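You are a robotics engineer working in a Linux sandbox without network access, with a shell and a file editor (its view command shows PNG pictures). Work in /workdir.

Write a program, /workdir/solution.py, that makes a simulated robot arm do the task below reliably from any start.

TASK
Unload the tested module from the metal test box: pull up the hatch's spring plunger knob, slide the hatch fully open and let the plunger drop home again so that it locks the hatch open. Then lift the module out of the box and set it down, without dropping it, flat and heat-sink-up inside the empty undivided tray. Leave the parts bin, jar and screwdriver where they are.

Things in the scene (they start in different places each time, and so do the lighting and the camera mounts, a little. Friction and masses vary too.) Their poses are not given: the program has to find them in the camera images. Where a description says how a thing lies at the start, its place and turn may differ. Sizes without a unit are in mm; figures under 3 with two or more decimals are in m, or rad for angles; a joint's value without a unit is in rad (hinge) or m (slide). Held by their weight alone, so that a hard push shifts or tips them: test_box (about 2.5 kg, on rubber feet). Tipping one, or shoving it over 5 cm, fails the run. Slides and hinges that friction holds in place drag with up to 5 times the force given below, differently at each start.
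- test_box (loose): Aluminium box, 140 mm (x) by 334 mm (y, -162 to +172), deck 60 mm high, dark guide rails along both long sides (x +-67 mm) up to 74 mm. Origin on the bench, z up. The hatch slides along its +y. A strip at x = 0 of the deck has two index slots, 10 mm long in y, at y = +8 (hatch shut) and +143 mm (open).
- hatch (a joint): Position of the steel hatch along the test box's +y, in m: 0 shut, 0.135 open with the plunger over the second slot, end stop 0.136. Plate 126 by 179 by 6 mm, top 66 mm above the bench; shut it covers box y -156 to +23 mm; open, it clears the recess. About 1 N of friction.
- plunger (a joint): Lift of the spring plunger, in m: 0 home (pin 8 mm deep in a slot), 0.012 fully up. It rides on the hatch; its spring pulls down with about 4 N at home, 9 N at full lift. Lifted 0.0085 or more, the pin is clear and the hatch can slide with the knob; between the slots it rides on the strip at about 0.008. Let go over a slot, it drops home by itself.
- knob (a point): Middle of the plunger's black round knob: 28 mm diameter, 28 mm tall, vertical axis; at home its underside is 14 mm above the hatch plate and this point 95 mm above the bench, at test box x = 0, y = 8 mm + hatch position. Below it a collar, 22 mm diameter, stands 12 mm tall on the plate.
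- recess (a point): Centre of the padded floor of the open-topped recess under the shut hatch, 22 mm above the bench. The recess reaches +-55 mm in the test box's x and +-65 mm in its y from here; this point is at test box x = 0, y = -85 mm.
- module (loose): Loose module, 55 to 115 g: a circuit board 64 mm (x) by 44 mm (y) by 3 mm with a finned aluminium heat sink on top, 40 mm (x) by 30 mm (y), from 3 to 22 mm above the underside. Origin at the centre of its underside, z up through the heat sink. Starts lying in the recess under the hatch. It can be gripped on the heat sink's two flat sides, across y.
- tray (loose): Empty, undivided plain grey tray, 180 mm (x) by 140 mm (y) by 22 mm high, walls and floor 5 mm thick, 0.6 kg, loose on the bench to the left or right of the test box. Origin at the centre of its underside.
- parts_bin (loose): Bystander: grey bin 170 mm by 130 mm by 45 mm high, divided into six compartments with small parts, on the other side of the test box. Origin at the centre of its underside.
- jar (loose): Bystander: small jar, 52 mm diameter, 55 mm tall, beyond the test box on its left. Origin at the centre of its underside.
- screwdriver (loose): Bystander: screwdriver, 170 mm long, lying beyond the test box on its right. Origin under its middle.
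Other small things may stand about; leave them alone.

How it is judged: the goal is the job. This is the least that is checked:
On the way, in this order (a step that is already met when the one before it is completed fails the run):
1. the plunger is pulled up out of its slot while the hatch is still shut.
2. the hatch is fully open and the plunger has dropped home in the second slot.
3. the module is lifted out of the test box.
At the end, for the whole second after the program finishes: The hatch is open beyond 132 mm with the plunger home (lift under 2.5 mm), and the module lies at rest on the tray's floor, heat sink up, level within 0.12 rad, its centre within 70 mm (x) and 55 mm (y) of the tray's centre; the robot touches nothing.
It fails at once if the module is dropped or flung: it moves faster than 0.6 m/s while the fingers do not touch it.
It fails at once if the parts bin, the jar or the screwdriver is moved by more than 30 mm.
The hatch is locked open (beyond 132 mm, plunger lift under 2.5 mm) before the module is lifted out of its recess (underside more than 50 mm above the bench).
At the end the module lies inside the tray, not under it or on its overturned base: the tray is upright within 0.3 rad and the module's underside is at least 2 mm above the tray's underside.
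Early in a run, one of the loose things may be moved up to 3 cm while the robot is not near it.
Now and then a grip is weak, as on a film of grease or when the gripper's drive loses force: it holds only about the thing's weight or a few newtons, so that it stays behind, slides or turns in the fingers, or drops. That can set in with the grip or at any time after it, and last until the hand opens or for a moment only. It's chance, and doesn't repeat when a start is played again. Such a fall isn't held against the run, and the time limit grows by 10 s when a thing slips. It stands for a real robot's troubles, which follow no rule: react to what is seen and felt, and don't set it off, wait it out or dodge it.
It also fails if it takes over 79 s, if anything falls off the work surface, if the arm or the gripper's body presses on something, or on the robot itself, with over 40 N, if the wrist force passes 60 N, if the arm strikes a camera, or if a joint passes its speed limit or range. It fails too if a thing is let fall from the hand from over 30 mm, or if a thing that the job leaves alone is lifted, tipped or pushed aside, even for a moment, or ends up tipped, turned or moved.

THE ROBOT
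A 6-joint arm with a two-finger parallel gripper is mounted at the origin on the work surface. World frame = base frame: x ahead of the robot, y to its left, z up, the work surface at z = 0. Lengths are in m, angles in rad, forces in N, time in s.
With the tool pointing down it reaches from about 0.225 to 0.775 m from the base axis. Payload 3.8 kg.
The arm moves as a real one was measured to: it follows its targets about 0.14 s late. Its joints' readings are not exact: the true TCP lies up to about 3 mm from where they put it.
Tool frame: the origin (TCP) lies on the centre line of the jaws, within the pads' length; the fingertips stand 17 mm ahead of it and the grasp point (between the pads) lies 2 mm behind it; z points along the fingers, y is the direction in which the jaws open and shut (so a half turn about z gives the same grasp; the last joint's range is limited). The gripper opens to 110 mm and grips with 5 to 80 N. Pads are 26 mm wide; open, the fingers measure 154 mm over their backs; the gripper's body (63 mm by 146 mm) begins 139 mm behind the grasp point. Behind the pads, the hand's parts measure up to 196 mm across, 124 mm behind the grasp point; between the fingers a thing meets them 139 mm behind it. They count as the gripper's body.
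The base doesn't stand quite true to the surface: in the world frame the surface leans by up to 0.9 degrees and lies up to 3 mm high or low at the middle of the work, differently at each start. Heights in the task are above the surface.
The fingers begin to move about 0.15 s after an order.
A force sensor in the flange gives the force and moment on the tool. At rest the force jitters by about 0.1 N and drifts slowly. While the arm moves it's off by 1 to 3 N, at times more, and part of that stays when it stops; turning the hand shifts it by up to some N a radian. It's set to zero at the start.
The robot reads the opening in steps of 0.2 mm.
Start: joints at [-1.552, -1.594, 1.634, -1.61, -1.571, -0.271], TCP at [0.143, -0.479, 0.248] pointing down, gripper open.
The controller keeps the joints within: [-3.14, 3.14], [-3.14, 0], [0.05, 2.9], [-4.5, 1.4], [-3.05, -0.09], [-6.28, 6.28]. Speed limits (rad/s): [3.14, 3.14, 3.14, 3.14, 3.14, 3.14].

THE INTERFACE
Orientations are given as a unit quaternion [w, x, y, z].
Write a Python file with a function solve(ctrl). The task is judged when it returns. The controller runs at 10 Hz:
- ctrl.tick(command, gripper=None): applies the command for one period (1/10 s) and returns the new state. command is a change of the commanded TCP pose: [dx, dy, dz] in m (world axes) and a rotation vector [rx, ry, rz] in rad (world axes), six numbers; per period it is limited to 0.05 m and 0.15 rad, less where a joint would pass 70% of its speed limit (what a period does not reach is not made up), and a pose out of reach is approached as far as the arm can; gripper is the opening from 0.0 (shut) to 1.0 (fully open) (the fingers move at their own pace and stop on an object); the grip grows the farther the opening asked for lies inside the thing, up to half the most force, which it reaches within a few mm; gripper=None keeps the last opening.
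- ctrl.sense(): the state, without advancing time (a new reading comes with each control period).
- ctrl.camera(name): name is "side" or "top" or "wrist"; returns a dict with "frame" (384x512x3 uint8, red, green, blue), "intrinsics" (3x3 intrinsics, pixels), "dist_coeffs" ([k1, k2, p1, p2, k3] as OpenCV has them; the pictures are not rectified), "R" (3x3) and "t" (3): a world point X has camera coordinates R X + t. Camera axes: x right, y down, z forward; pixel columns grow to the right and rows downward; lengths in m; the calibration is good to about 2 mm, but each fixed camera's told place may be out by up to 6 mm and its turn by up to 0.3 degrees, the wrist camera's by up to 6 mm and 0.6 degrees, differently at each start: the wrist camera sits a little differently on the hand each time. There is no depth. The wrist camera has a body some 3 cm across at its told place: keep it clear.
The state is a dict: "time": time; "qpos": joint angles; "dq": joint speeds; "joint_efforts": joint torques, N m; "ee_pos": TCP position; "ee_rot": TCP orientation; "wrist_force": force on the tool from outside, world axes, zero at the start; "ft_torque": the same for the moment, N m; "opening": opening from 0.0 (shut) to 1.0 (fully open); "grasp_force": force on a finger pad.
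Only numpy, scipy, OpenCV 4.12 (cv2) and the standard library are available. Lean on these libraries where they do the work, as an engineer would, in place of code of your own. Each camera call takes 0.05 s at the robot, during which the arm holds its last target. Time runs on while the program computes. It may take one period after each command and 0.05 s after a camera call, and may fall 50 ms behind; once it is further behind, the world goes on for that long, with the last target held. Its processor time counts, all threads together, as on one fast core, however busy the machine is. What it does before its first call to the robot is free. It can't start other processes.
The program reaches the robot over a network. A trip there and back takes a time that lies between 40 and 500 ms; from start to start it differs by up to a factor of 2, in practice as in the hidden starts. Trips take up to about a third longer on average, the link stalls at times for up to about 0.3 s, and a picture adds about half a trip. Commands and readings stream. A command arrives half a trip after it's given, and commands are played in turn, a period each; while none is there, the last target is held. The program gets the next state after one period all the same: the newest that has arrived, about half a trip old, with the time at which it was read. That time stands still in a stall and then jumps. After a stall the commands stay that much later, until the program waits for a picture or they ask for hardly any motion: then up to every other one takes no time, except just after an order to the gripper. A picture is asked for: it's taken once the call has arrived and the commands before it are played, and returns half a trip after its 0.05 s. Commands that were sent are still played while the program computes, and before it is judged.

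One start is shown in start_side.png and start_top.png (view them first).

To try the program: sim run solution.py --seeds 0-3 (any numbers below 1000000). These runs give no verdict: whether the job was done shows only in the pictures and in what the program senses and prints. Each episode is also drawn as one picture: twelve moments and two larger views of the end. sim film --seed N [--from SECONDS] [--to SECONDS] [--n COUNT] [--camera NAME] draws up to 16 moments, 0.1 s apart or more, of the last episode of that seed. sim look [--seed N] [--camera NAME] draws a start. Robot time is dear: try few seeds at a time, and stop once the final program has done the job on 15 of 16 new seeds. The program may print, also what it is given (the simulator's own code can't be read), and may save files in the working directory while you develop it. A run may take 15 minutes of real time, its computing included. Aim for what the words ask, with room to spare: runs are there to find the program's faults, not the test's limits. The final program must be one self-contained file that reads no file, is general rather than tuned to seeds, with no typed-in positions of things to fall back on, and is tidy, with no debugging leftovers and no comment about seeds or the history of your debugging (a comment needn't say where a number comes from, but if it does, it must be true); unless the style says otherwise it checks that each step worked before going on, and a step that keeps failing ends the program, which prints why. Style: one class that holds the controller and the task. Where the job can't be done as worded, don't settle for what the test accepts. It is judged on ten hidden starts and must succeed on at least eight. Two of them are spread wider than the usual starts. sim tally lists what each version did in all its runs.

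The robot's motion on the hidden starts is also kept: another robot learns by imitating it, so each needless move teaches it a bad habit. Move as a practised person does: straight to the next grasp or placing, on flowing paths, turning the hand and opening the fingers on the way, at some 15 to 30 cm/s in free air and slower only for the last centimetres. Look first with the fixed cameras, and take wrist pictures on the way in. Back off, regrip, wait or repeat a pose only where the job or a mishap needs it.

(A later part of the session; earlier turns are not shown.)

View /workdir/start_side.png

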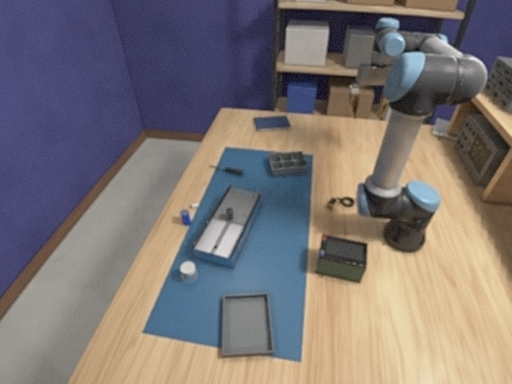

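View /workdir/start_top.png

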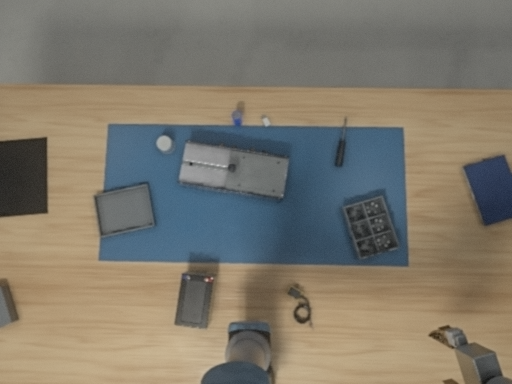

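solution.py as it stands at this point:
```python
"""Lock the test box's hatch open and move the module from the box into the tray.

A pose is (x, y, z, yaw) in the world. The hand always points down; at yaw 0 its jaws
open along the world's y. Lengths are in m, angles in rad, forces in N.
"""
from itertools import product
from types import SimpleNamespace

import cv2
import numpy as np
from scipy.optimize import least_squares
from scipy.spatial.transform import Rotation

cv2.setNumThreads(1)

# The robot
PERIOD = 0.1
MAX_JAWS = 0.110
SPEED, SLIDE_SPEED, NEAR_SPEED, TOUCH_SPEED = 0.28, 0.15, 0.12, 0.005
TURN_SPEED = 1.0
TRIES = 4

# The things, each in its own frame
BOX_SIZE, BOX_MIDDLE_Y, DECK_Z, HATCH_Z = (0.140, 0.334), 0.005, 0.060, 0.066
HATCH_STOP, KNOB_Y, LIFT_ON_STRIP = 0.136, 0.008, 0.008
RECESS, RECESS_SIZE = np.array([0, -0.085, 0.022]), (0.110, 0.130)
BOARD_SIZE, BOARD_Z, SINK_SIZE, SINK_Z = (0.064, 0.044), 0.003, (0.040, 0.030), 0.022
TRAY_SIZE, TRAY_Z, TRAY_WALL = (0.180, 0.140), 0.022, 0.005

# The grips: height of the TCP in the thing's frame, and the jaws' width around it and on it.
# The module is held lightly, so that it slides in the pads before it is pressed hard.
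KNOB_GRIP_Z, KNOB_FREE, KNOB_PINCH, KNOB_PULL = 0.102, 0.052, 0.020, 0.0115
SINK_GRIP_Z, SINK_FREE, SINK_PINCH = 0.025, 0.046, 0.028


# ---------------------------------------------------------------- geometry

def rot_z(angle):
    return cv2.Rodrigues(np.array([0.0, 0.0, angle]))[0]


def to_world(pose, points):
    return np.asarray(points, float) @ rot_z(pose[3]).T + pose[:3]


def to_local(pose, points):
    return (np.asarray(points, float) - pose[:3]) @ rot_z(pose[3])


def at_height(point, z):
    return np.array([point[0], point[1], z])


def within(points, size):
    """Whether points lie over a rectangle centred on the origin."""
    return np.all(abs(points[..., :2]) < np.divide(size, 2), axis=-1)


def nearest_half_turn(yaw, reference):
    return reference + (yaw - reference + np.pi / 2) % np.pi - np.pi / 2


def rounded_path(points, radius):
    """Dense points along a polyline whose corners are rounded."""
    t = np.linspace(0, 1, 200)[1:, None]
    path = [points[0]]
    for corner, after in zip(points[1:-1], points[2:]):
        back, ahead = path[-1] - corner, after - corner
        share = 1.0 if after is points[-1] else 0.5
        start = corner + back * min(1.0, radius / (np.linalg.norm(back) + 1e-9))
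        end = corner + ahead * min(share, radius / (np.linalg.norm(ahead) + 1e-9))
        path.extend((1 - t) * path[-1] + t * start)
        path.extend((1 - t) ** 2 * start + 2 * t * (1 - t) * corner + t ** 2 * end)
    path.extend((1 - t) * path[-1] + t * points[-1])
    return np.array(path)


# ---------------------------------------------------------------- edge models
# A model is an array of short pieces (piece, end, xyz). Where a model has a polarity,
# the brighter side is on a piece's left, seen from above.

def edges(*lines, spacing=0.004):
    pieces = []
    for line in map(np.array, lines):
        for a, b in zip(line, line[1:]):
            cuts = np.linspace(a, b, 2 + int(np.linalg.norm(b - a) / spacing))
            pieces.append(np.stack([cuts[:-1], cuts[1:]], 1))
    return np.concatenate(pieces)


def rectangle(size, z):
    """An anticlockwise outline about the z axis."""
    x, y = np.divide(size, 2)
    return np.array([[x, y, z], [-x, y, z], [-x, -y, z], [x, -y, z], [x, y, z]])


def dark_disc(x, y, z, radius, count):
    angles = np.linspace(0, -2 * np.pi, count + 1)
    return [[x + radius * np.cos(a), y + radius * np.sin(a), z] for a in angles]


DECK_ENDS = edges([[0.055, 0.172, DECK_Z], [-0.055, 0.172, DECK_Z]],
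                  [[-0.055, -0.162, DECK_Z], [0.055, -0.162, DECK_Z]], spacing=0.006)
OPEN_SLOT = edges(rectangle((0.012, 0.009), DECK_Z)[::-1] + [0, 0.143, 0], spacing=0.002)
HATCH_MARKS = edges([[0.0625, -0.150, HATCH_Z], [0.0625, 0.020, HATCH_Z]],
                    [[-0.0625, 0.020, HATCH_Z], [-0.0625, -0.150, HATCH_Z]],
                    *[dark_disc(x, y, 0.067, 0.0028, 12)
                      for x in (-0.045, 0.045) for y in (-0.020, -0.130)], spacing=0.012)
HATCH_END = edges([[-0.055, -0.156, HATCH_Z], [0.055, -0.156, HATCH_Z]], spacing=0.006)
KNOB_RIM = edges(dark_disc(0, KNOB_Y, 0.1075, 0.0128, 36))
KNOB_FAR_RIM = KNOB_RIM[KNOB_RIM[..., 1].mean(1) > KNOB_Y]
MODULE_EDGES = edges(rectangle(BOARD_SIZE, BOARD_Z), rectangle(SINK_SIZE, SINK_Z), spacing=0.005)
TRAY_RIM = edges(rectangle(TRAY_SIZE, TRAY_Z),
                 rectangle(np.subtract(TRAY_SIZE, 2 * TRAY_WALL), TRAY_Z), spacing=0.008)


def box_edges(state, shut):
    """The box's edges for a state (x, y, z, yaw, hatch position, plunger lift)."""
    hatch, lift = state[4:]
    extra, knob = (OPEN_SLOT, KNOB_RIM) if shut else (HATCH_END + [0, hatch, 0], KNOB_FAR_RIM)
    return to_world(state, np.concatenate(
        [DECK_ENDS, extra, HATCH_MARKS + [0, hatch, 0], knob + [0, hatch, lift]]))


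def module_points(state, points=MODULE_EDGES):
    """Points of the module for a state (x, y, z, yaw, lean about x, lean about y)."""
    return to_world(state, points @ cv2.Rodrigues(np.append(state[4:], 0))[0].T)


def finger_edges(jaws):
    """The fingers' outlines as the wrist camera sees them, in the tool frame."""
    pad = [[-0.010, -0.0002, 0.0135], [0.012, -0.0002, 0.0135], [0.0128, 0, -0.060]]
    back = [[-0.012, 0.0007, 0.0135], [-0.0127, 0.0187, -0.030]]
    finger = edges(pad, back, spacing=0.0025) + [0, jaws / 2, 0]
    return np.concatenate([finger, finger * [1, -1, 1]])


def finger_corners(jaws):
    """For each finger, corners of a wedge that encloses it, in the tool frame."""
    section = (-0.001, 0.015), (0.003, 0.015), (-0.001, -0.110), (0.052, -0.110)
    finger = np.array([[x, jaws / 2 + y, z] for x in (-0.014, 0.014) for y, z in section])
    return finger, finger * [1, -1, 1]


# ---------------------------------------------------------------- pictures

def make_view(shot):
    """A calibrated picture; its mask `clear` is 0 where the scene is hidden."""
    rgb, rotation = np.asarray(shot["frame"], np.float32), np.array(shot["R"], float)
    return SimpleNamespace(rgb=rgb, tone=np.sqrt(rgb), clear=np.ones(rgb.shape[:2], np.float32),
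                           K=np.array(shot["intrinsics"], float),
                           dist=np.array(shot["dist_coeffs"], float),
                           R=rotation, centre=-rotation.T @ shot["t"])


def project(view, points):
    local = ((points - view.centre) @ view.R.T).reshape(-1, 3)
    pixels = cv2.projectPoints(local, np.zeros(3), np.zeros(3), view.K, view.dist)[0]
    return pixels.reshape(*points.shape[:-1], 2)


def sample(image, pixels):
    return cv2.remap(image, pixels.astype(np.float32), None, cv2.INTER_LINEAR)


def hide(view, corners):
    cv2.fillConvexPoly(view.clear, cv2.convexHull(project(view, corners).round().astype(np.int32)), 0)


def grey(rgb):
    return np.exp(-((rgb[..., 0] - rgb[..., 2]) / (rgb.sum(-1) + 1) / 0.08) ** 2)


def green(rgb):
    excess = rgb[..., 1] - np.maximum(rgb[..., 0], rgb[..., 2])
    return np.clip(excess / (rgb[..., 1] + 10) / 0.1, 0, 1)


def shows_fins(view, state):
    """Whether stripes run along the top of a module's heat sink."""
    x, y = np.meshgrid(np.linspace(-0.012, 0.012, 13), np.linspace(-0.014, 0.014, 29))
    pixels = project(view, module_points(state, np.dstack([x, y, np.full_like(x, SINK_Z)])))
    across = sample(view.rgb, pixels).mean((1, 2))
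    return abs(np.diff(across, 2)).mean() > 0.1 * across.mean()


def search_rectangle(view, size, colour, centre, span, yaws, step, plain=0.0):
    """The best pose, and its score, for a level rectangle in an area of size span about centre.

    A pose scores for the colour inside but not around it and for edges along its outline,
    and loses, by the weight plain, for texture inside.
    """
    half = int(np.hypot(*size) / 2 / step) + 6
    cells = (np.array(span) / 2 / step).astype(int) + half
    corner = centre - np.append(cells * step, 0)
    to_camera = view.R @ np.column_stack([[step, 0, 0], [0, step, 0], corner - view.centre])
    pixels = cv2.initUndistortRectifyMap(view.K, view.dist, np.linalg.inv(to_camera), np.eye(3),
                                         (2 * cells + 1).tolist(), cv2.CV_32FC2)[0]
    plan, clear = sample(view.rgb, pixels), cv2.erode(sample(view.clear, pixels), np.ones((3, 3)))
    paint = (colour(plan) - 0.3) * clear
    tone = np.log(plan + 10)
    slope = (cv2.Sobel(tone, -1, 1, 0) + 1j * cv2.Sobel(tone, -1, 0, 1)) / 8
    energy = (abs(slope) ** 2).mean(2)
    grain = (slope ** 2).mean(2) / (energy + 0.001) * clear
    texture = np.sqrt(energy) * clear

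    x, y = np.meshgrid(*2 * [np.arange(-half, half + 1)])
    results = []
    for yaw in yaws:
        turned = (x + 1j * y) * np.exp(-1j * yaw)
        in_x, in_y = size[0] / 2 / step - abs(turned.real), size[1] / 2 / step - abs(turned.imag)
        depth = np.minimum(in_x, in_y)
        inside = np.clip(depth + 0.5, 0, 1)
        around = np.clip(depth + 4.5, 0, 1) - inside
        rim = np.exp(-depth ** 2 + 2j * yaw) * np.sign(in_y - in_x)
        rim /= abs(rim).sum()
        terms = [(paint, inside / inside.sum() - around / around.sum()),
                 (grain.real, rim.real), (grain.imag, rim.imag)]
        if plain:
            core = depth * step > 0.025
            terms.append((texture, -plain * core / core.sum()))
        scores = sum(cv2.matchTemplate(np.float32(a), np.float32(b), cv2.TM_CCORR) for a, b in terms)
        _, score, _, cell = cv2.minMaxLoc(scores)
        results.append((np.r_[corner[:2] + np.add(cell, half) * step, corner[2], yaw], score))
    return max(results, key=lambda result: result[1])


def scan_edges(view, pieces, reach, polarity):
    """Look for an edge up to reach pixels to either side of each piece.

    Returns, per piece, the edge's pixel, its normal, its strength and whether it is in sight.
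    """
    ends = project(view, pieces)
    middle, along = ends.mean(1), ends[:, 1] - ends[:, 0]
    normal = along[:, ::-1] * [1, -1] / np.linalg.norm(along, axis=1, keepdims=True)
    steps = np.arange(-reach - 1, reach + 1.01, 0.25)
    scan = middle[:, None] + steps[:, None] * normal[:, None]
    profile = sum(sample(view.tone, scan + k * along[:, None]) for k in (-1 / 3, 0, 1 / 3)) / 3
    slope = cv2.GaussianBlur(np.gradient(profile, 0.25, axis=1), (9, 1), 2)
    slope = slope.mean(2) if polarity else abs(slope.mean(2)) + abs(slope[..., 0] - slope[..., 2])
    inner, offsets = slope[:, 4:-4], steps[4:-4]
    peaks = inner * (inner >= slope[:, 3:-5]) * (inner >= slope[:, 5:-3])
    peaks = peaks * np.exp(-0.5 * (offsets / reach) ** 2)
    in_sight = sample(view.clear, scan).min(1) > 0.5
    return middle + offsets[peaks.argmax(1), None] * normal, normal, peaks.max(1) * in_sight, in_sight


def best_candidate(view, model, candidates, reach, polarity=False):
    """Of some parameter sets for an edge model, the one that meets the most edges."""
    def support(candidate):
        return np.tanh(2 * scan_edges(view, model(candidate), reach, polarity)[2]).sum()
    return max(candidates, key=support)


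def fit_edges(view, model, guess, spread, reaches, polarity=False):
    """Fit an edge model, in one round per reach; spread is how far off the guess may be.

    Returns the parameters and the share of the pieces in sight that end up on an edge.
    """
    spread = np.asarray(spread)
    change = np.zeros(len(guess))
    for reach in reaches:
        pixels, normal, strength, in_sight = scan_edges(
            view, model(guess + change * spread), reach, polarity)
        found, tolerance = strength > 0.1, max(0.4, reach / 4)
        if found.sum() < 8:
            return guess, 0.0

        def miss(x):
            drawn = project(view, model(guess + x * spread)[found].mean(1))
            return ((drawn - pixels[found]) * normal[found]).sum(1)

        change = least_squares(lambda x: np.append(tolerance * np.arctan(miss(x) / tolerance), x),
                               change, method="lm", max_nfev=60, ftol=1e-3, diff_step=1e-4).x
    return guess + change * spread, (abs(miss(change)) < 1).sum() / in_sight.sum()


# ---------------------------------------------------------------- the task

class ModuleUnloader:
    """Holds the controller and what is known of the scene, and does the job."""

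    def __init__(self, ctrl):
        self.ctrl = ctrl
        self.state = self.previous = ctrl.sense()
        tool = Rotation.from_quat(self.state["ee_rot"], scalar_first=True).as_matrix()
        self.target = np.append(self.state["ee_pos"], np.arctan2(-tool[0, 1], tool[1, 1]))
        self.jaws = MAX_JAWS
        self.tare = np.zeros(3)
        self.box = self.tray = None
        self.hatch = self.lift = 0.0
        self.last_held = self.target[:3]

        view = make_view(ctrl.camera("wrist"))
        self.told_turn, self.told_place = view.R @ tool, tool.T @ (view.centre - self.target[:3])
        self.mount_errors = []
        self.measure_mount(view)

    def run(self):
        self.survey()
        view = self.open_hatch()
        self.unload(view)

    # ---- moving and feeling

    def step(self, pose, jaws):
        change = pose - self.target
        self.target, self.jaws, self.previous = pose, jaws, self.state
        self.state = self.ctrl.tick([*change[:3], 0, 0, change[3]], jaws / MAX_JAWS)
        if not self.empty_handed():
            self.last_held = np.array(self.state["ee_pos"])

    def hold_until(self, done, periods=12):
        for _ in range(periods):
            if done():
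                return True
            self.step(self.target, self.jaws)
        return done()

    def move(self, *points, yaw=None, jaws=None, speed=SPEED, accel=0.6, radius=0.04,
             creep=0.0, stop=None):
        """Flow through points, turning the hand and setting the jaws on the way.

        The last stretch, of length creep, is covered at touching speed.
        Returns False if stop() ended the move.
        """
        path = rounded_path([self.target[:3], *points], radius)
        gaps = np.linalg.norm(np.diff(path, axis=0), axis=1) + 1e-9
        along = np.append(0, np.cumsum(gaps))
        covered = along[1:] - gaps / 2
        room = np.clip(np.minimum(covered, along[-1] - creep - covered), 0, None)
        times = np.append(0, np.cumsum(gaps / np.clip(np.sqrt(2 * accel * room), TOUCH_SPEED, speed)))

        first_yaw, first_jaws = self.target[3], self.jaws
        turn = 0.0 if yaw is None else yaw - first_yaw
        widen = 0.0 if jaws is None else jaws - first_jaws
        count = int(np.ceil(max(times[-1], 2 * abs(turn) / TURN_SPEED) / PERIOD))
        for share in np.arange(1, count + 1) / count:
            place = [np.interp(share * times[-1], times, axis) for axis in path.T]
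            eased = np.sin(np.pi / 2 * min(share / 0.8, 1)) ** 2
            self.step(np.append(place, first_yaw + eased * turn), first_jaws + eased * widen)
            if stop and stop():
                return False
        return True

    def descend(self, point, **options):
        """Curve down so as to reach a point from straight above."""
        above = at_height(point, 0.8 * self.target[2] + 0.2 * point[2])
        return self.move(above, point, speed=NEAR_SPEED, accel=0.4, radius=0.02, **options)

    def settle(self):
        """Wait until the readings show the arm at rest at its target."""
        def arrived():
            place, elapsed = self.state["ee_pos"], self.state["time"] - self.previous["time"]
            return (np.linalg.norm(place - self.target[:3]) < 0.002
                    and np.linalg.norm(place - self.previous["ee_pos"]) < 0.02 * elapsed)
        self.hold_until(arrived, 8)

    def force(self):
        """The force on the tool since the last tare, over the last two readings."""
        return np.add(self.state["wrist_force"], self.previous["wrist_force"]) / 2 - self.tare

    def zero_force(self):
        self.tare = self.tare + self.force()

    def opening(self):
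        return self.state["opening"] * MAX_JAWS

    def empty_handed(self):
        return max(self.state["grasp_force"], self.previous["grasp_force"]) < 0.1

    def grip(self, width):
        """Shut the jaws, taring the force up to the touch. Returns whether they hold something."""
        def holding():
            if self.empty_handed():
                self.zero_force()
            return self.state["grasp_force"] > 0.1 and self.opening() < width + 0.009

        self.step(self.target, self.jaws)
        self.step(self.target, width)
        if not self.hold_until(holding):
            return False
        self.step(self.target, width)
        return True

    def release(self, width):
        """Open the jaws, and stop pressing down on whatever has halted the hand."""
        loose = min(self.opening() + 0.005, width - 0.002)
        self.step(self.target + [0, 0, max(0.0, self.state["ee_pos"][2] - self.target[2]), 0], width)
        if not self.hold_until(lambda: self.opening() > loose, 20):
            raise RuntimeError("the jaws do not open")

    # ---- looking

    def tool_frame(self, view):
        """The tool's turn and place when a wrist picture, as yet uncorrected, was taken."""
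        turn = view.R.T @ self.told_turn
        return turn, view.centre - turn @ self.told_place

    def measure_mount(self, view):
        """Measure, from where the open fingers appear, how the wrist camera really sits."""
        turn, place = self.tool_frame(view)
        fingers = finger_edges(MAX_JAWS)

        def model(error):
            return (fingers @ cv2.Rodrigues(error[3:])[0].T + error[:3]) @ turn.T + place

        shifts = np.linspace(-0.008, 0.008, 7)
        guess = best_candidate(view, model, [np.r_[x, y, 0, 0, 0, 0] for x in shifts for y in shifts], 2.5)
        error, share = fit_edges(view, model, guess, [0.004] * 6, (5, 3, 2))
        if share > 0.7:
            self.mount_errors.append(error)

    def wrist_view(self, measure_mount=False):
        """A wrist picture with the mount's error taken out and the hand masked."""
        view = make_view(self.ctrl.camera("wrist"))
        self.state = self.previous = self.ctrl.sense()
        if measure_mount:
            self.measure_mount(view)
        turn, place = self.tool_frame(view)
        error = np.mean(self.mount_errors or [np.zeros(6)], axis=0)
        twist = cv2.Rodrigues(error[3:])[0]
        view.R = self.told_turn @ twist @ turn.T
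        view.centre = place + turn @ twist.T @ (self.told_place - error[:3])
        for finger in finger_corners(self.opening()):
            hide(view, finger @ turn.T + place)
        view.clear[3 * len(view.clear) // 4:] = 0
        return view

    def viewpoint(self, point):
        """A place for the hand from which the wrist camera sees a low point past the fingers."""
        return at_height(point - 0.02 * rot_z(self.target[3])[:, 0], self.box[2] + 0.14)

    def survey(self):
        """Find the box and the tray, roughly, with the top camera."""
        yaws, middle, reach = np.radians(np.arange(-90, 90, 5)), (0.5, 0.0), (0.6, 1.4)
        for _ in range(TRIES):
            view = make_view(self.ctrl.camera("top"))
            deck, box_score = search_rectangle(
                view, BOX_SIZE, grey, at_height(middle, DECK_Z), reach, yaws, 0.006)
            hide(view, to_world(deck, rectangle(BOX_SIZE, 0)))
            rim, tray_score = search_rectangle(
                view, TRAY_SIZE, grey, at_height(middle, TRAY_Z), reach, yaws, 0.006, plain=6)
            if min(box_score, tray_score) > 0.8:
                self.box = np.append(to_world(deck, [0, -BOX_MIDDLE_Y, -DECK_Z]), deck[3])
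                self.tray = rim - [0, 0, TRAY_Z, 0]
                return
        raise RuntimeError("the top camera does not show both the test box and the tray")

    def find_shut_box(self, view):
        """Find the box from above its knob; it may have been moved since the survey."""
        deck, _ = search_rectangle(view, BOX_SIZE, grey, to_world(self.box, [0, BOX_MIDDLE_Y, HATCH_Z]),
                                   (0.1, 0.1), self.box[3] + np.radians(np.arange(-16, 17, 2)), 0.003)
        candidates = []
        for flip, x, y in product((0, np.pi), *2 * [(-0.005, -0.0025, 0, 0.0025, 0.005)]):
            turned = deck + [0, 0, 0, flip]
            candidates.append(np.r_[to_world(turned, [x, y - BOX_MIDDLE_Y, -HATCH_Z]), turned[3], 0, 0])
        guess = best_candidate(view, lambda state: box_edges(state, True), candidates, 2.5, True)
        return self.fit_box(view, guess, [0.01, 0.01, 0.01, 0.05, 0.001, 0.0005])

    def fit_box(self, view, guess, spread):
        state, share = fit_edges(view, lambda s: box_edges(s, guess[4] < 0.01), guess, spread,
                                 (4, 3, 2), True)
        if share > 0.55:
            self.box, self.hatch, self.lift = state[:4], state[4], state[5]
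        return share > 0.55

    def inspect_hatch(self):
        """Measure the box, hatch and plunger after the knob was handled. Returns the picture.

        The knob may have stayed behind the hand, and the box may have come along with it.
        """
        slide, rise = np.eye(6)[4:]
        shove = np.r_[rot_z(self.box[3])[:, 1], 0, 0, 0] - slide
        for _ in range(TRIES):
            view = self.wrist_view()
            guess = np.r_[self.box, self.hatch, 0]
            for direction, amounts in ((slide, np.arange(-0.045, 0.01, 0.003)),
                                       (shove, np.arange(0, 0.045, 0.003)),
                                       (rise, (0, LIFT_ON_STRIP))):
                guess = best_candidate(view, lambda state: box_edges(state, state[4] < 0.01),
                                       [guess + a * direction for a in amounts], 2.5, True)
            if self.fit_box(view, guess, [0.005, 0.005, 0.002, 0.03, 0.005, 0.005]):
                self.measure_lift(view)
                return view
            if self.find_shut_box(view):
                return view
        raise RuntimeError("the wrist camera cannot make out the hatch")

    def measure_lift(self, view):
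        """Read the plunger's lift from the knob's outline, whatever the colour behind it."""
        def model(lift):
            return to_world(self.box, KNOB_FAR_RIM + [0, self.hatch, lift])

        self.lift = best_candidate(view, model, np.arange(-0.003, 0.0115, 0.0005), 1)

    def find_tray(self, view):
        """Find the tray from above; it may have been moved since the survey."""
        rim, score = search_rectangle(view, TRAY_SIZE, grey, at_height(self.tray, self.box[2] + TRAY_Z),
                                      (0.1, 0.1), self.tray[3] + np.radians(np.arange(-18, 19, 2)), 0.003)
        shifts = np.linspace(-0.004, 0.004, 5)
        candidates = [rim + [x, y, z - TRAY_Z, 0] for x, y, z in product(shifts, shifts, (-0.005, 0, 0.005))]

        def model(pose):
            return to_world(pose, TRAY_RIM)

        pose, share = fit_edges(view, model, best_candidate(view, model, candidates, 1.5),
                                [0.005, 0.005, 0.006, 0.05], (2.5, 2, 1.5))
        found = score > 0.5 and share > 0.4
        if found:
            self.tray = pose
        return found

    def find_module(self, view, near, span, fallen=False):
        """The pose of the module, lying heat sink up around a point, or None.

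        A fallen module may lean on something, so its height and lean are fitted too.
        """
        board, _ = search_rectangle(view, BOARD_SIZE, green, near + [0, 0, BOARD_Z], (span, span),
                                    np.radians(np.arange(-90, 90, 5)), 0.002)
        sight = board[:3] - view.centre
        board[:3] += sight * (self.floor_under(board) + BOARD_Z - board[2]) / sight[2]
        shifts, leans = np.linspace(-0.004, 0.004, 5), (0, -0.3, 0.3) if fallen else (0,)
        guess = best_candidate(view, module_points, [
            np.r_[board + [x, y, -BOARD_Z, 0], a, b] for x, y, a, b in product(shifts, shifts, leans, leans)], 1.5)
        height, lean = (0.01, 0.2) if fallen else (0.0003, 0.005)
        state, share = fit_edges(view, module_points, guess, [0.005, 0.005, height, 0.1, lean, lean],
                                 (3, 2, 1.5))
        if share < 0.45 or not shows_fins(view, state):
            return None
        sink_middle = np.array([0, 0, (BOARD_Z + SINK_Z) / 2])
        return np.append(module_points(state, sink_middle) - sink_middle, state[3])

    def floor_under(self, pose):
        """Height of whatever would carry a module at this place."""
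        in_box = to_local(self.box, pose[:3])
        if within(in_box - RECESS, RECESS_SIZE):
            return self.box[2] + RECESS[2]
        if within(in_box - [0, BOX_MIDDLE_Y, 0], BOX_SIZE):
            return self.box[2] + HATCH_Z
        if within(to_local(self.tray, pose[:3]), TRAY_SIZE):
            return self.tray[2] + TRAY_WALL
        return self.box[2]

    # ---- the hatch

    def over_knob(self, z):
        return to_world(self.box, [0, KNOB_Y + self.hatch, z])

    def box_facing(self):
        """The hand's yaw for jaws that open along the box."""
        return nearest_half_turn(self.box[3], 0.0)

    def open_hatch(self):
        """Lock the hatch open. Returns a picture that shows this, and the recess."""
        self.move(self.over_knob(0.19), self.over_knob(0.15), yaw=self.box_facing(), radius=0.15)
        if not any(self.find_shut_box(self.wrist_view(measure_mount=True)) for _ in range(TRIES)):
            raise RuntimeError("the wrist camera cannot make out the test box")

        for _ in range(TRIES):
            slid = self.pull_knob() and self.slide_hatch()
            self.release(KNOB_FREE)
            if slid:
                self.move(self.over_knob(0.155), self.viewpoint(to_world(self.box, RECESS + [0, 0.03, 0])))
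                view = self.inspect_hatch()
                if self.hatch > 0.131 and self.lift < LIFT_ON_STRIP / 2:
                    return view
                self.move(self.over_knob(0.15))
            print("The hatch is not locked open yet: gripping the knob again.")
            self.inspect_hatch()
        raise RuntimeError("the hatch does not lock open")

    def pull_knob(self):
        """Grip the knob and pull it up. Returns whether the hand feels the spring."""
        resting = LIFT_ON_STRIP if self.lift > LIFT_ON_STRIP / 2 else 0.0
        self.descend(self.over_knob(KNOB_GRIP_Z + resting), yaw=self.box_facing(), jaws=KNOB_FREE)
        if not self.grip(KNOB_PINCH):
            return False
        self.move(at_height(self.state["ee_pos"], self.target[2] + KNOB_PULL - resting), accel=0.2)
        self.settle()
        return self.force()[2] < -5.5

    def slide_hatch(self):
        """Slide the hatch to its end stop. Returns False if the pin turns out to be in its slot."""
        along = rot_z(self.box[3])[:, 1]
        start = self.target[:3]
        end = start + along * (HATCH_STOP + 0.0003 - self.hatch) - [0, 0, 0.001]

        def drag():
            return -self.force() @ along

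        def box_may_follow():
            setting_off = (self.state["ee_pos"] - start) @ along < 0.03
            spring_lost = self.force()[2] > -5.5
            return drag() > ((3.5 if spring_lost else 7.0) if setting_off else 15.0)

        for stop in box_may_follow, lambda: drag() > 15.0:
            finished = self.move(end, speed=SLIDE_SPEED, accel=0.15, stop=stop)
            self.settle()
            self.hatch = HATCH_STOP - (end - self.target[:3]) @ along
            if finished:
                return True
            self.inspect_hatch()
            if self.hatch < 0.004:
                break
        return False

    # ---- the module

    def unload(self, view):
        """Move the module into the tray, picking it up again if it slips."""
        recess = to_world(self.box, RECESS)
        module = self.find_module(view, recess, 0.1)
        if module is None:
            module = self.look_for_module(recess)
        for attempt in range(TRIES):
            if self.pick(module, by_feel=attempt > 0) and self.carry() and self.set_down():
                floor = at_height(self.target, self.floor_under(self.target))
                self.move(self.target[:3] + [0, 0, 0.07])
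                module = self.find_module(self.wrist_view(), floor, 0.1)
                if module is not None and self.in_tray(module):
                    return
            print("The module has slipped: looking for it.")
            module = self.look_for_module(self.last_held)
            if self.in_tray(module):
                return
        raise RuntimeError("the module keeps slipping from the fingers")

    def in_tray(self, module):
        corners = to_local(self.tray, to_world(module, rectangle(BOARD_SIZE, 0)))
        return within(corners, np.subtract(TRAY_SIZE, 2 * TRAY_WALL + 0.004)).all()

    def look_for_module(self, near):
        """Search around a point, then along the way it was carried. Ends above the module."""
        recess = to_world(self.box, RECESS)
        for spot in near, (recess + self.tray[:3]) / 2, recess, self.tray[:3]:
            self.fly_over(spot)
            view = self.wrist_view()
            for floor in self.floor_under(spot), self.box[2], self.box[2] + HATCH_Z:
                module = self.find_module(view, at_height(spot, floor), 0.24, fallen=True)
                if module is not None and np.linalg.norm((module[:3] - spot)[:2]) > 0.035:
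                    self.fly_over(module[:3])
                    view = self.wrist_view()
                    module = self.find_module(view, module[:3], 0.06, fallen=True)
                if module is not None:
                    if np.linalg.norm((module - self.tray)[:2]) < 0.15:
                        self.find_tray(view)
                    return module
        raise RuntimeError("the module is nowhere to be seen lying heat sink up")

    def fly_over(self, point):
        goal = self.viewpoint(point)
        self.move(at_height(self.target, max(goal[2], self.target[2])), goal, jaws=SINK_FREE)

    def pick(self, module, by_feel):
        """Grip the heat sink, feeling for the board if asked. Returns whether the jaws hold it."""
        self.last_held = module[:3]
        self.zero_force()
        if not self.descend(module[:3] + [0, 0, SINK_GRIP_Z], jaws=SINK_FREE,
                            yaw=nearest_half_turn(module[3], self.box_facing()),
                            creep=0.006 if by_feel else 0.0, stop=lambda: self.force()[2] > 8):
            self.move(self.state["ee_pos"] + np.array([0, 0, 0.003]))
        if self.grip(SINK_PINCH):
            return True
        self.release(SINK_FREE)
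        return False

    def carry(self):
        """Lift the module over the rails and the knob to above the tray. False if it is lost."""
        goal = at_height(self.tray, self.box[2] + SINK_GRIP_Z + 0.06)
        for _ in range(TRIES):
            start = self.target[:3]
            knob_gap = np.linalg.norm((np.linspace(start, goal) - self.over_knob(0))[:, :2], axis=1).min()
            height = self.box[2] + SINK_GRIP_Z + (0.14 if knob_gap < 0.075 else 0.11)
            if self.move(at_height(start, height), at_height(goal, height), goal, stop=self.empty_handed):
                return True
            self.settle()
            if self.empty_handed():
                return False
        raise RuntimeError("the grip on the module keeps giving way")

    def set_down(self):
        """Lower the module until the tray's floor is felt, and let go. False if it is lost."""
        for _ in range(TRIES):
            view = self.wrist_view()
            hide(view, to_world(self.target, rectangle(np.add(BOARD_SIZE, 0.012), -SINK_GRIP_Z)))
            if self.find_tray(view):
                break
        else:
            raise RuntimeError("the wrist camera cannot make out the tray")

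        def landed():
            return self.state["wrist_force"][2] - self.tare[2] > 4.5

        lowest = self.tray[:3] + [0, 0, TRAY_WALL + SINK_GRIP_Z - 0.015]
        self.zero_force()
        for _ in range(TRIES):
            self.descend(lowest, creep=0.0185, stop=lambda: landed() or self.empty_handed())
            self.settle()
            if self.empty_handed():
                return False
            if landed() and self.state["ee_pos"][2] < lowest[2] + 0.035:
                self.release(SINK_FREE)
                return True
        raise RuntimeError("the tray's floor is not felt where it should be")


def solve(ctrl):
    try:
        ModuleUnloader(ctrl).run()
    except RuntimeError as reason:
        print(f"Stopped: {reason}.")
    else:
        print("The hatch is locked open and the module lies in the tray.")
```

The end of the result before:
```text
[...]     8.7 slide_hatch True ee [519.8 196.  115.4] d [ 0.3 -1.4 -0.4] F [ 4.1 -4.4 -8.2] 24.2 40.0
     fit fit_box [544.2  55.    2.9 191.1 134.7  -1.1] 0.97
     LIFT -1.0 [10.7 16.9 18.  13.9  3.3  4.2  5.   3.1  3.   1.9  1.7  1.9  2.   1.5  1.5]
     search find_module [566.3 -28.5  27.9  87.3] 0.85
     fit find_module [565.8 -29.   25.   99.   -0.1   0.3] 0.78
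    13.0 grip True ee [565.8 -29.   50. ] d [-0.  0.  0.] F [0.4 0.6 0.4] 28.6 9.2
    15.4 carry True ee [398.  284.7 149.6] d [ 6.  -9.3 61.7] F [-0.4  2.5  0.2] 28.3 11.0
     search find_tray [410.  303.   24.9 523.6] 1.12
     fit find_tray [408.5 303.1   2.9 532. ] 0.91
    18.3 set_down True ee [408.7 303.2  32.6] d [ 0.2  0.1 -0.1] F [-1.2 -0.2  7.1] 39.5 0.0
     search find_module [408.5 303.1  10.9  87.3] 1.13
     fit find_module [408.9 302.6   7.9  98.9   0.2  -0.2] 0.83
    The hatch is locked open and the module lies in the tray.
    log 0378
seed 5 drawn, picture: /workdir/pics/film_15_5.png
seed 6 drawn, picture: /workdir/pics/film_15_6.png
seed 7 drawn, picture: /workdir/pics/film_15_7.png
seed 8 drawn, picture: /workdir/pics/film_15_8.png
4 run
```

```bash
cd /workdir; cat > t7.py <<'E'
from solution import *
import pickle
np.set_printoptions(precision=1,suppress=True,linewidth=200)
B={'6b70':(617.9,33.5,5.2,-267.5),'6c1f':(685.2,32.6,2.3,289.3),'91a0':(456.4,-83.4,-.8,-228.3),'b49d':(586,-45,-.9,67),'c67e':(540.1,7.3,4.1,-231),'ae55':(667.7,25.6,2.2,-232.4),'e539':(559.5,12.6,3.8,-54.8),'b1dc':(583.2,24.2,2.6,-141.2),'0378':(546.3,55.1,3.4,186.2)}
E=edges(rectangle((.125,.334),.063)+[0,.005,0],spacing=.006)
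def patch(v,b,c,n=(14,14),st=.0005):
    x,y=np.meshgrid(np.arange(-n[0],n[0]+1)*st,np.arange(-n[1],n[1]+1)*st)
    return sample(v.rgb,project(v,to_world(b,np.dstack([x,y,0*x])+c)))
for k,b in B.items():
    S,O=pickle.load(open(f'L/{k}.pkl','rb'));b=np.array(b)/1e3
    for v in S:v.rgb=v.rgb.astype(np.float32);v.tone=np.sqrt(v.rgb)
    r,q=fit_edges(S[1],lambda p:to_world(p,E),b,[.01,.01,.001,.1],(4,3,2),True)
    print(k,'top-wrist',(r-b)*1e3,round(q,2))
    for i in (2,3)+((4,5,6) if k=='c67e' else ()):
        o=[]
        for y in(-.15,-.03,.06,.16):
            g=best_candidate(S[i],(m:=lambda p:to_world(b,edges(dark_disc(p[0],p[1],.075,.0025,12)[::-1]))),[np.array([.067+a,y+c]) for a in np.arange(-6,7,1.5)/1e3 for c in np.arange(-9,10,1.5)/1e3],1,True)
            o.append(fit_edges(S[i],m,g,[.01,.01],(1.5,1),True)[0]*1e3)
        print('   ',i,'cam',to_local(b,S[i].centre)*1e3,*o)
E
python3 t7.py
```

```text
6b70 top-wrist [0. 0. 0. 0.] 0.0
    2 cam [ 83.4  -4.8 356.5] [  66.5 -150.2] [ 66.8 -30.9] [66.6 58.9] [ 66.6 160. ]
    3 cam [ 77.8 -57.8 344.4] [  65.  -150.4] [ 65.  -30.3] [64.7 60. ] [ 64.4 160.9]
6c1f top-wrist [0. 0. 0. 0.] 0.0
    2 cam [ 65.9  -4.1 361.9] [  66.4 -150. ] [ 67.  -29.8] [67.3 60.3] [ 66.5 159.8]
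    3 cam [ 77.1 -61.7 347.2] [  65.9 -148.9] [ 64.7 -29. ] [64.3 60.6] [ 63.9 160.7]
91a0 top-wrist [0. 0. 0. 0.] 0.0
    2 cam [ 75.4  -1.4 363.8] [  66.8 -150.2] [ 66.3 -30. ] [67.5 60. ] [ 67.6 160.5]
    3 cam [ 78.  -56.3 346. ] [  65.2 -150.2] [ 65.  -30.3] [64.7 60.1] [ 64.6 160.8]
b49d top-wrist [0. 0. 0. 0.] 0.0
    2 cam [ 70.4  -5.5 359.7] [  67.3 -150.3] [ 66.9 -29.9] [67.  60.3] [ 66.4 161. ]
    3 cam [ 54.8 -58.9 342.7] [  66.2 -149.7] [ 65.3 -29.1] [64.7 61.4] [ 64.4 161.9]
c67e top-wrist [0. 0. 0. 0.] 0.0
    2 cam [ 72.1  -8.5 361.7] [  66.5 -150.1] [ 66.8 -29.7] [67.1 60.2] [ 67.  159.8]
    3 cam [ 53.6 -59.2 349.7] [  65.9 -148.3] [ 64.5 -28.1] [63.7 61.8] [ 62.8 160.9]
    4 cam [ 68.8 119.  358.9] [  68.4 -148.5] [ 68.1 -27.8] [67.3 62.6] [ 66.9 162.2]
    5 cam [ 55.  -57.  350.8] [  64.9 -142.3] [ 63.6 -21.5] [62.7 68.2] [ 62.  167.5]
    6 cam [ 67.5 125.8 359. ] [  67.9 -141.5] [ 67.5 -20.8] [66.3 68.9] [ 65.5 168.9]
ae55 top-wrist [0. 0. 0. 0.] 0.0
    2 cam [ 67.8  -7.3 362.8] [  67.4 -150.6] [ 66.9 -30.6] [66.9 59.2] [ 67.2 160.3]
    3 cam [ 51.1 -57.8 349.1] [  65.6 -150.2] [ 65.9 -30.5] [65.5 59.6] [ 65.5 160.5]
e539 top-wrist [0. 0. 0. 0.] 0.0
    2 cam [ 72.7  -5.7 353.4] [  66.6 -150.1] [ 66.9 -30.1] [67.1 59.9] [ 66.7 159.7]
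    3 cam [ 55.1 -57.  341.3] [  65. -148.] [ 64.4 -28.1] [63.8 61.7] [ 63.5 161.7]
b1dc top-wrist [0. 0. 0. 0.] 0.0
    2 cam [ 79.1  -7.7 357.3] [  67.3 -150.7] [ 67.  -30.6] [67.3 59.6] [ 67.3 160.6]
    3 cam [ 55.8 -60.1 344. ] [  65.5 -149. ] [ 64.8 -28.8] [64.6 61.5] [ 64.2 162.3]
0378 top-wrist [0. 0. 0. 0.] 0.0
    2 cam [ 69.8 -13.4 359.4] [  67.2 -149.7] [ 66.4 -29.4] [66.4 60.6] [ 67.4 160.4]
    3 cam [ 57.  -60.8 346.9] [  65.4 -148.6] [ 64.9 -28.3] [64.5 61.5] [ 63.9 160.5]
```

```bash
cd /workdir; sed -i 's/^    r,q=fit_edges(S\[1\]/    S[1].clear[:]=1\n&/' t7.py; python3 t7.py | grep top; for k in b49d ae55 e539 b1dc 0378; do grep slide_ L/$k.txt | sed 's/.*\] \[\([^]]*\)\] [0-9. ]*$/\1/' | awk '{printf "%s ",$1}'; echo; done
```

```text
6b70 top-wrist [  5.8  -2.2   0.1 -36.2] 0.95
6c1f top-wrist [ -6.8   5.4  -0.5 -23. ] 0.86
91a0 top-wrist [  5.1   1.8   0.3 -23.2] 0.95
b49d top-wrist [  1.   -4.    0.2 -21.8] 0.86
c67e top-wrist [ -1.9   1.7  -0.3 -23.1] 0.99
ae55 top-wrist [ -0.9  -2.7  -0.3 -24.2] 0.98
e539 top-wrist [ -0.5  -2.   -0.  -30.9] 0.94
b1dc top-wrist [ -0.2  -3.    0.1 -15.5] 0.95
0378 top-wrist [ -1.6  -4.2   0.4 -21.7] 0.97
2.9 3.7 3.5 3.1 3.3 2.9 3.8 4.5 4.3 6.6 7.1 6.4 7.2 6.6 6.8 7.4 5.4 5.7 6.7 6.5 6.3 
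2.8 3.3 3. 2.6 2.3 2.3 2.4 3.1 3.4 3.9 4.4 4.7 5.8 6.5 5.6 6.2 5.8 6. 5.7 5.6 6. 5.4 
4.2 4. 3.9 4.3 4.8 4.7 5.1 4.6 5.9 4.7 4.5 5. 4.7 4.1 4.3 4.2 4.7 3.9 3.5 4.5 4.2 3.9 
2.5 2.7 2.8 3.4 3.1 3.9 3.8 4.5 5.1 6.3 5.9 5.5 5.9 5.3 6.1 5.6 5. 5.4 4.6 5.2 6.1 5.6 
3.1 3.6 3.5 3.6 3.7 3.6 3.2 4.5 3. 4.5 5.7 4.8 4.9 4.5 4.1 3.8 3.3 4.4 4.4 3.7 4. 4.2
```

```bash
cd /workdir; head -8 ed.py > e0.py; cat e0.py - > ed2.py <<'E'
rep("TURN_SPEED = 1.0\n","TURN_SPEED = 1.0\nHAND_TWIST = -0.023  # true less reported yaw of the hand, measured against the top camera\n")
rep("np.arctan2(-tool[0, 1], tool[1, 1]))","np.arctan2(-tool[0, 1], tool[1, 1]) + HAND_TWIST)")
rep("self.mount_errors = []","self.mount_error, self.mount_share = np.zeros(6), 0.0")
rep('''        if share > 0.7:
            self.mount_errors.append(error)''','''        if share > max(0.6, self.mount_share):
            self.mount_error, self.mount_share = error, share''')
rep("def wrist_view(self, measure_mount=False)","def wrist_view(self)")
rep("self.wrist_view(measure_mount=True)","self.wrist_view()")
between("        if measure_mount:","        for finger in",'''        if self.mount_share < 0.85 and self.jaws == MAX_JAWS:
            self.measure_mount(view)
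        turn, place = self.tool_frame(view)
        turn = rot_z(HAND_TWIST) @ turn
        skew = cv2.Rodrigues(self.mount_error[3:])[0]
        view.R = self.told_turn @ skew @ turn.T
        view.centre = place + turn @ skew.T @ (self.told_place - self.mount_error[:3])
''')
rep("0.1075, 0.0128","0.1065, 0.0128")
rep("self.lift < LIFT_ON_STRIP / 2:","self.plunger_lift(view) < LIFT_ON_STRIP / 2:")
rep("self.hatch = self.lift = 0.0","self.hatch = 0.0")
rep("self.box, self.hatch, self.lift = state[:4], state[4], state[5]","self.box, self.hatch = state[:4], state[4]")
rep('''            if self.fit_box(view, guess, [0.005, 0.005, 0.002, 0.03, 0.005, 0.005]):
                self.measure_lift(view)
                return view
            if self.find_shut_box(view):''','''            spread = [0.005, 0.005, 0.002, 0.03, 0.005, 0.005]
            if self.fit_box(view, guess, spread) or self.find_shut_box(view):''')
rep("Measure the box, hatch and plunger after","Measure the box and the hatch after")
rep("def measure_lift","def plunger_lift")
rep("self.lift = best_candidate","return best_candidate")
between("    def pull_knob","    def slide_hatch",'''    def pull_knob(self):
        """Grip the knob and pull it up. Returns whether the pin is clear of its slot."""
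        on_strip = self.hatch > PIN_PLAY
        resting = LIFT_ON_STRIP if on_strip else 0.0
        self.descend(self.over_knob(KNOB_GRIP_Z + resting), yaw=self.box_facing(), jaws=KNOB_FREE)
        if not self.grip(KNOB_PINCH):
            return False
        self.move(at_height(self.state["ee_pos"], self.target[2] + KNOB_PULL - resting), accel=0.2)
        self.settle()
        if self.force()[2] < -14 and not on_strip:  # the plunger was up already: the box is rising
            self.move(self.target[:3] - [0, 0, LIFT_ON_STRIP], accel=0.2)
            self.settle()
        return on_strip or self.spring_felt()

    def spring_felt(self):
        return self.force()[2] < -5.5

''')
rep('''            spring_lost = self.force()[2] > -5.5
            return drag() > ((3.5 if spring_lost else 7.0) if setting_off else 15.0)''','''            return drag() > ((7.0 if self.spring_felt() else 3.5) if setting_off else 15.0)''')
rep("if self.hatch < 0.004:","if self.hatch < PIN_PLAY:")
rep("HATCH_STOP, KNOB_Y, LIFT_ON_STRIP = 0.136, 0.008, 0.008","HATCH_STOP, KNOB_Y, LIFT_ON_STRIP, PIN_PLAY = 0.136, 0.008, 0.008, 0.003")
open('solution.py','w').write(s)
E
python3 ed2.py; sed -i 's/measure_lift/plunger_lift/; s/_ml(self,v);print(\(.*\)self.lift\(.*\))$/r=_ml(self,v);print(\1r\2);return r/' dbg.py
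cat > faults.py <<'E'

# ---- dev: make the program's own motions go wrong, to exercise its checks
_n=[0,0,0]
_pk=ModuleUnloader.pull_knob
def _p(self):
    global KNOB_PULL
    _n[1]+=1
    KNOB_PULL=.005 if _n[1]==1 else .0115
    return _pk(self) or _n[1]==1
ModuleUnloader.pull_knob=_p
_sl=ModuleUnloader.slide_hatch
def _s(self):
    _n[0]+=1
    if _n[0]==2: self.hatch+=0.008
    return _sl(self)
ModuleUnloader.slide_hatch=_s
_st2=ModuleUnloader.step
def _step2(self,p,j):
    if _ph[-1]=='carry':
        _n[2]+=1
        if _n[2]==11: j=.036
        if 11<_n[2]<15: j=.036
    _st2(self,p,j)
ModuleUnloader.step=_step2
E
cat solution.py dbg.py > dev.py; cat dev.py faults.py > devf.py; sim run devf.py --seeds 3-4
```

```text
seed 3: ran (33.87 s, 0.66 s of it while the program computed)
  peaks (forces smoothed over 0.04 s; joint_speed as a share of its limit): {'wrist_N': 13.57, 'joint_speed': 0.2}
  printed:
     fit measure_mount [ 0.5 -0.1 -2.8 -1.4  1.9 -1.2] 0.92
     search survey [584.  -42.   60.   87.3] 1.60
     search survey [ 536.   450.    22.  1396.3] 1.48
     search find_shut_box [584.  -45.   66.   52.4] 1.16
     fit fit_box [585.4 -44.9  -2.1  44.2  -0.1  -0.1] 0.94
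    5.0 grip True ee [585.1 -37.1  99.9] d [ 0.  -0.1  0. ] F [-0.4 -0.5  0.1] 24.4 40.0
    5.5 pull_knob True ee [584.9 -37.1 103.6] d [-0.1 -0.1 -1.2] F [ 1.7 -1.4 -5.6] 24.4 40.0
     fit fit_box [584.7 -28.3  -2.   44.5   1.8   4.1] 0.89
    6.7 slide_hatch False ee [584.  -18.5 104.5] d [-0.2 -1.3 -0.2] F [ 0.4 -9.8 -4.2] 24.4 40.0
    The hatch is not locked open yet: gripping the knob again.
     fit fit_box [584.5 -28.6  -2.1  43.    0.9  -0.5] 0.93
    8.2 grip True ee [584.1 -20.   99.9] d [ 0.  -0.3  0. ] F [ 0.1 -2.4 -0.4] 24.4 40.0
    9.0 pull_knob True ee [583.9 -20.  110.2] d [-0.2 -0.1 -1.2] F [ 1.7 -1.5 -8.6] 24.4 40.0
    11.1 slide_hatch True ee [577.8 106.6 109.4] d [-0.8 -0.7 -0.9] F [-2.5 -1.7 -8.3] 24.4 40.0
     fit fit_box [584.7 -29.2  -1.8  44.8 127.6   8. ] 0.89
    The hatch is not locked open yet: gripping the knob again.
     fit fit_box [583.6 -28.7  -2.2  42.9 127.9   7.7] 0.95
    15.8 grip True ee [577.8 107.  107.8] d [ 0. -0.  0.] F [ 0.1 -0.4 -0. ] 24.4 40.0
    16.2 pull_knob True ee [577.6 107.  109.3] d [-0.2 -0.  -2. ] F [ 2.3 -0.5 -6.3] 24.4 40.0
    16.9 slide_hatch True ee [577.3 114.6 109.8] d [-0.2 -0.8 -0.5] F [ 1.8 -1.1 -8. ] 24.4 40.0
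     fit fit_box [584.9 -29.3  -2.1  45.5 136.    0.3] 0.92
     LIFT -0.5 [ 8.1  8.3 12.7 16.4 14.5  7.1  5.   5.1  4.1  3.2  2.   2.   1.8  1.5  1.9]
     search find_module [ 584.8 -114.2   22.9 -174.5] 0.69
     fit find_module [ 583.1 -114.9   19.9 -194.8    0.1    0. ] 0.73
    20.8 grip True ee [ 583.1 -115.    44.9] d [-0. -0.  0.] F [-0.1  0.1  0.5] 28.4 12.1
    22.7 carry False ee [564.6 107.4 162.9] d [ 0.  -0.1  0. ] F [ 0.  -0.8  0.5] 36.0 0.0
    The module has slipped: looking for it.
     search find_module [ 569.    42.2   66.9 -174.5] 0.88
     fit find_module [ 569.2   43.1   63.8 -197.8   30.   -18.8] 0.95
    26.4 grip True ee [568.9  42.8  88.8] d [-0.  0.  0.] F [-0.  -0.6 -0.1] 28.4 12.4
    28.8 carry True ee [535.9 449.6 102.8] d [-0.1 -0.4 19.9] F [-0.4  0.5 -1.9] 28.3 13.5
     search find_tray [ 554.   447.    19.9 1396.3] 1.08
     fit find_tray [ 553.5  448.5   -1.1 1396. ] 0.99
    31.4 set_down True ee [553.6 448.6  28.6] d [ 0.1  0.  -0.1] F [-0.7 -0.5  4.9] 42.1 0.0
     search find_module [ 555.5  448.5    6.9 -174.5] 0.98
     fit find_module [ 554.3  449.3    3.9 -195.4   -0.2   -0.7] 0.99
    The hatch is locked open and the module lies in the tray.
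    log b49d
seed 4: ran (41.97 s, 0.94 s of it while the program computed)
  peaks (forces smoothed over 0.04 s; joint_speed as a share of its limit): {'wrist_N': 16.57, 'joint_speed': 0.24}
  printed:
     fit measure_mount [-0.3  0.1  5.5  0.   1.8 -2.8] 0.97
     search survey [ 542.    12.    60.  -261.8] 1.59
     search survey [  626.   -324.     22.  -1396.3] 1.43
     search find_shut_box [ 539.    12.    66.  -226.9] 1.12
     fit fit_box [ 539.7    7.2    4.4 -254.1    0.4   -0.2] 0.98
    5.3 grip True ee [541.9  15.5 106.4] d [0.  0.2 0. ] F [0.5 1.5 0.1] 24.4 40.0
    6.0 pull_knob False ee [541.8  15.6 110.1] d [-0.1  0.1 -1.3] F [ 2.1  0.6 -5.2] 24.4 40.0
     fit fit_box [ 545.5   30.8    4.7 -253.     2.3    1.1] 0.94
    7.5 slide_hatch False ee [548.4  41.4 110.7] d [-0.5 -1.2 -0.5] F [  0.4 -10.7  -3.8] 24.4 40.1
    The hatch is not locked open yet: gripping the knob again.
     fit fit_box [ 545.4   30.5    4.5 -253.7    1.9   -2.5] 0.96
    9.2 grip True ee [547.8  40.1 106.5] d [0. 0. 0.] F [0.1 0.2 0. ] 24.4 39.9
    10.0 pull_knob True ee [547.7  40.2 117.1] d [-0.1  0.1 -0.9] F [ 2.9  1.1 -8.2] 24.4 39.9
    12.1 slide_hatch True ee [578.8 161.4 116.1] d [-0.8 -1.  -0.9] F [-0.5 -3.3 -8.3] 24.4 39.9
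     fit fit_box [ 545.2   29.8    4.2 -255.3  126.5    7. ] 0.92
    The hatch is not locked open yet: gripping the knob again.
     fit fit_box [ 545.4   31.     5.4 -252.   126.6    3.9] 0.99
    17.0 grip True ee [578.9 161.5 115.4] d [0.  0.1 0. ] F [-0.3  0.5  0.1] 24.2 40.0
    17.6 pull_knob True ee [578.8 161.5 118. ] d [-0.1  0.  -0.9] F [ 2.7  1.6 -7.9] 24.2 40.0
    18.4 slide_hatch True ee [580.9 169.7 117.2] d [-0.4 -1.1 -0.7] F [ 2.5 -5.3 -8.2] 24.2 40.0
     fit fit_box [ 545.3   29.8    4.1 -254.   135.3   -0.7] 0.98
     LIFT -1.0 [12.6 14.1 17.7 17.4  5.7  4.8  5.3  2.8  3.2  2.9  2.7  2.6  2.5  2.1  1.9]
     search find_module [ 528.   -54.5   29.1 -436.3] 0.58
     fit find_module [ 526.6  -51.9   26.1 -474.6    0.4    0.2] 0.77
    22.4 grip True ee [526.6 -51.9  51.1] d [-0. -0.  0.] F [-0.4 -0.4  0.3] 28.8 9.9
    24.4 carry False ee [ 620.9 -310.4  132.3] d [-0.3  0.4 -0.1] F [-0.3 -0.2 -0.2] 28.1 0.0
    The module has slipped: looking for it.
     search find_module [ 590.7 -226.1    7.1 -436.3] 0.66
     fit find_module [ 590.8 -226.9    1.7 -428.8 -179.5 -390.1] 0.76
     search find_tray [  647.   -333.     26.1 -1361.4] 1.40
     fit find_tray [  645.8  -334.2     3.8 -1366. ] 0.99
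    29.9 grip False ee [ 587.7 -222.9   25.9] d [0.2 0.  0.3] F [-0.7  0.5  3.8] 38.0 39.3
    The module has slipped: looking for it.
     search find_module [ 589.5 -220.8    7.1 -261.8] 0.82
     fit find_module [ 589.2 -220.4    5.  -244.3   17.     0.5] 0.92
     search find_tray [  645.8  -337.2    26.1 -1366. ] 1.54
     fit find_tray [  646.1  -335.9     3.7 -1351. ] 0.99
    35.0 grip True ee [ 589.1 -220.6   30. ] d [-0.  0. -0.] F [ 0.   0.4 -0.2] 28.4 10.7
    36.4 carry True ee [ 640.7 -324.8  125.4] d [-5.3 11.1 36.4] F [ 1.  -0.6  0.2] 28.3 12.0
     search find_tray [  649.1  -335.9    26.1 -1351. ] 1.04
     fit find_tray [  646.4  -335.8     3.6 -1351.3] 0.93
    39.5 set_down True ee [ 646.4 -335.8   34. ] d [ 0. -0. -0.] F [-0.1  0.2  1.9] 44.5 0.0
     search find_module [ 648.4 -335.8   11.6 -261.8] 0.82
     fit find_module [ 647.  -336.4    8.6 -239.7   -0.     0.1] 0.90
    The hatch is locked open and the module lies in the tray.
    log c67e
seed 3 drawn, picture: /workdir/pics/film_17_3.png
seed 4 drawn, picture: /workdir/pics/film_17_4.png
2 run
```

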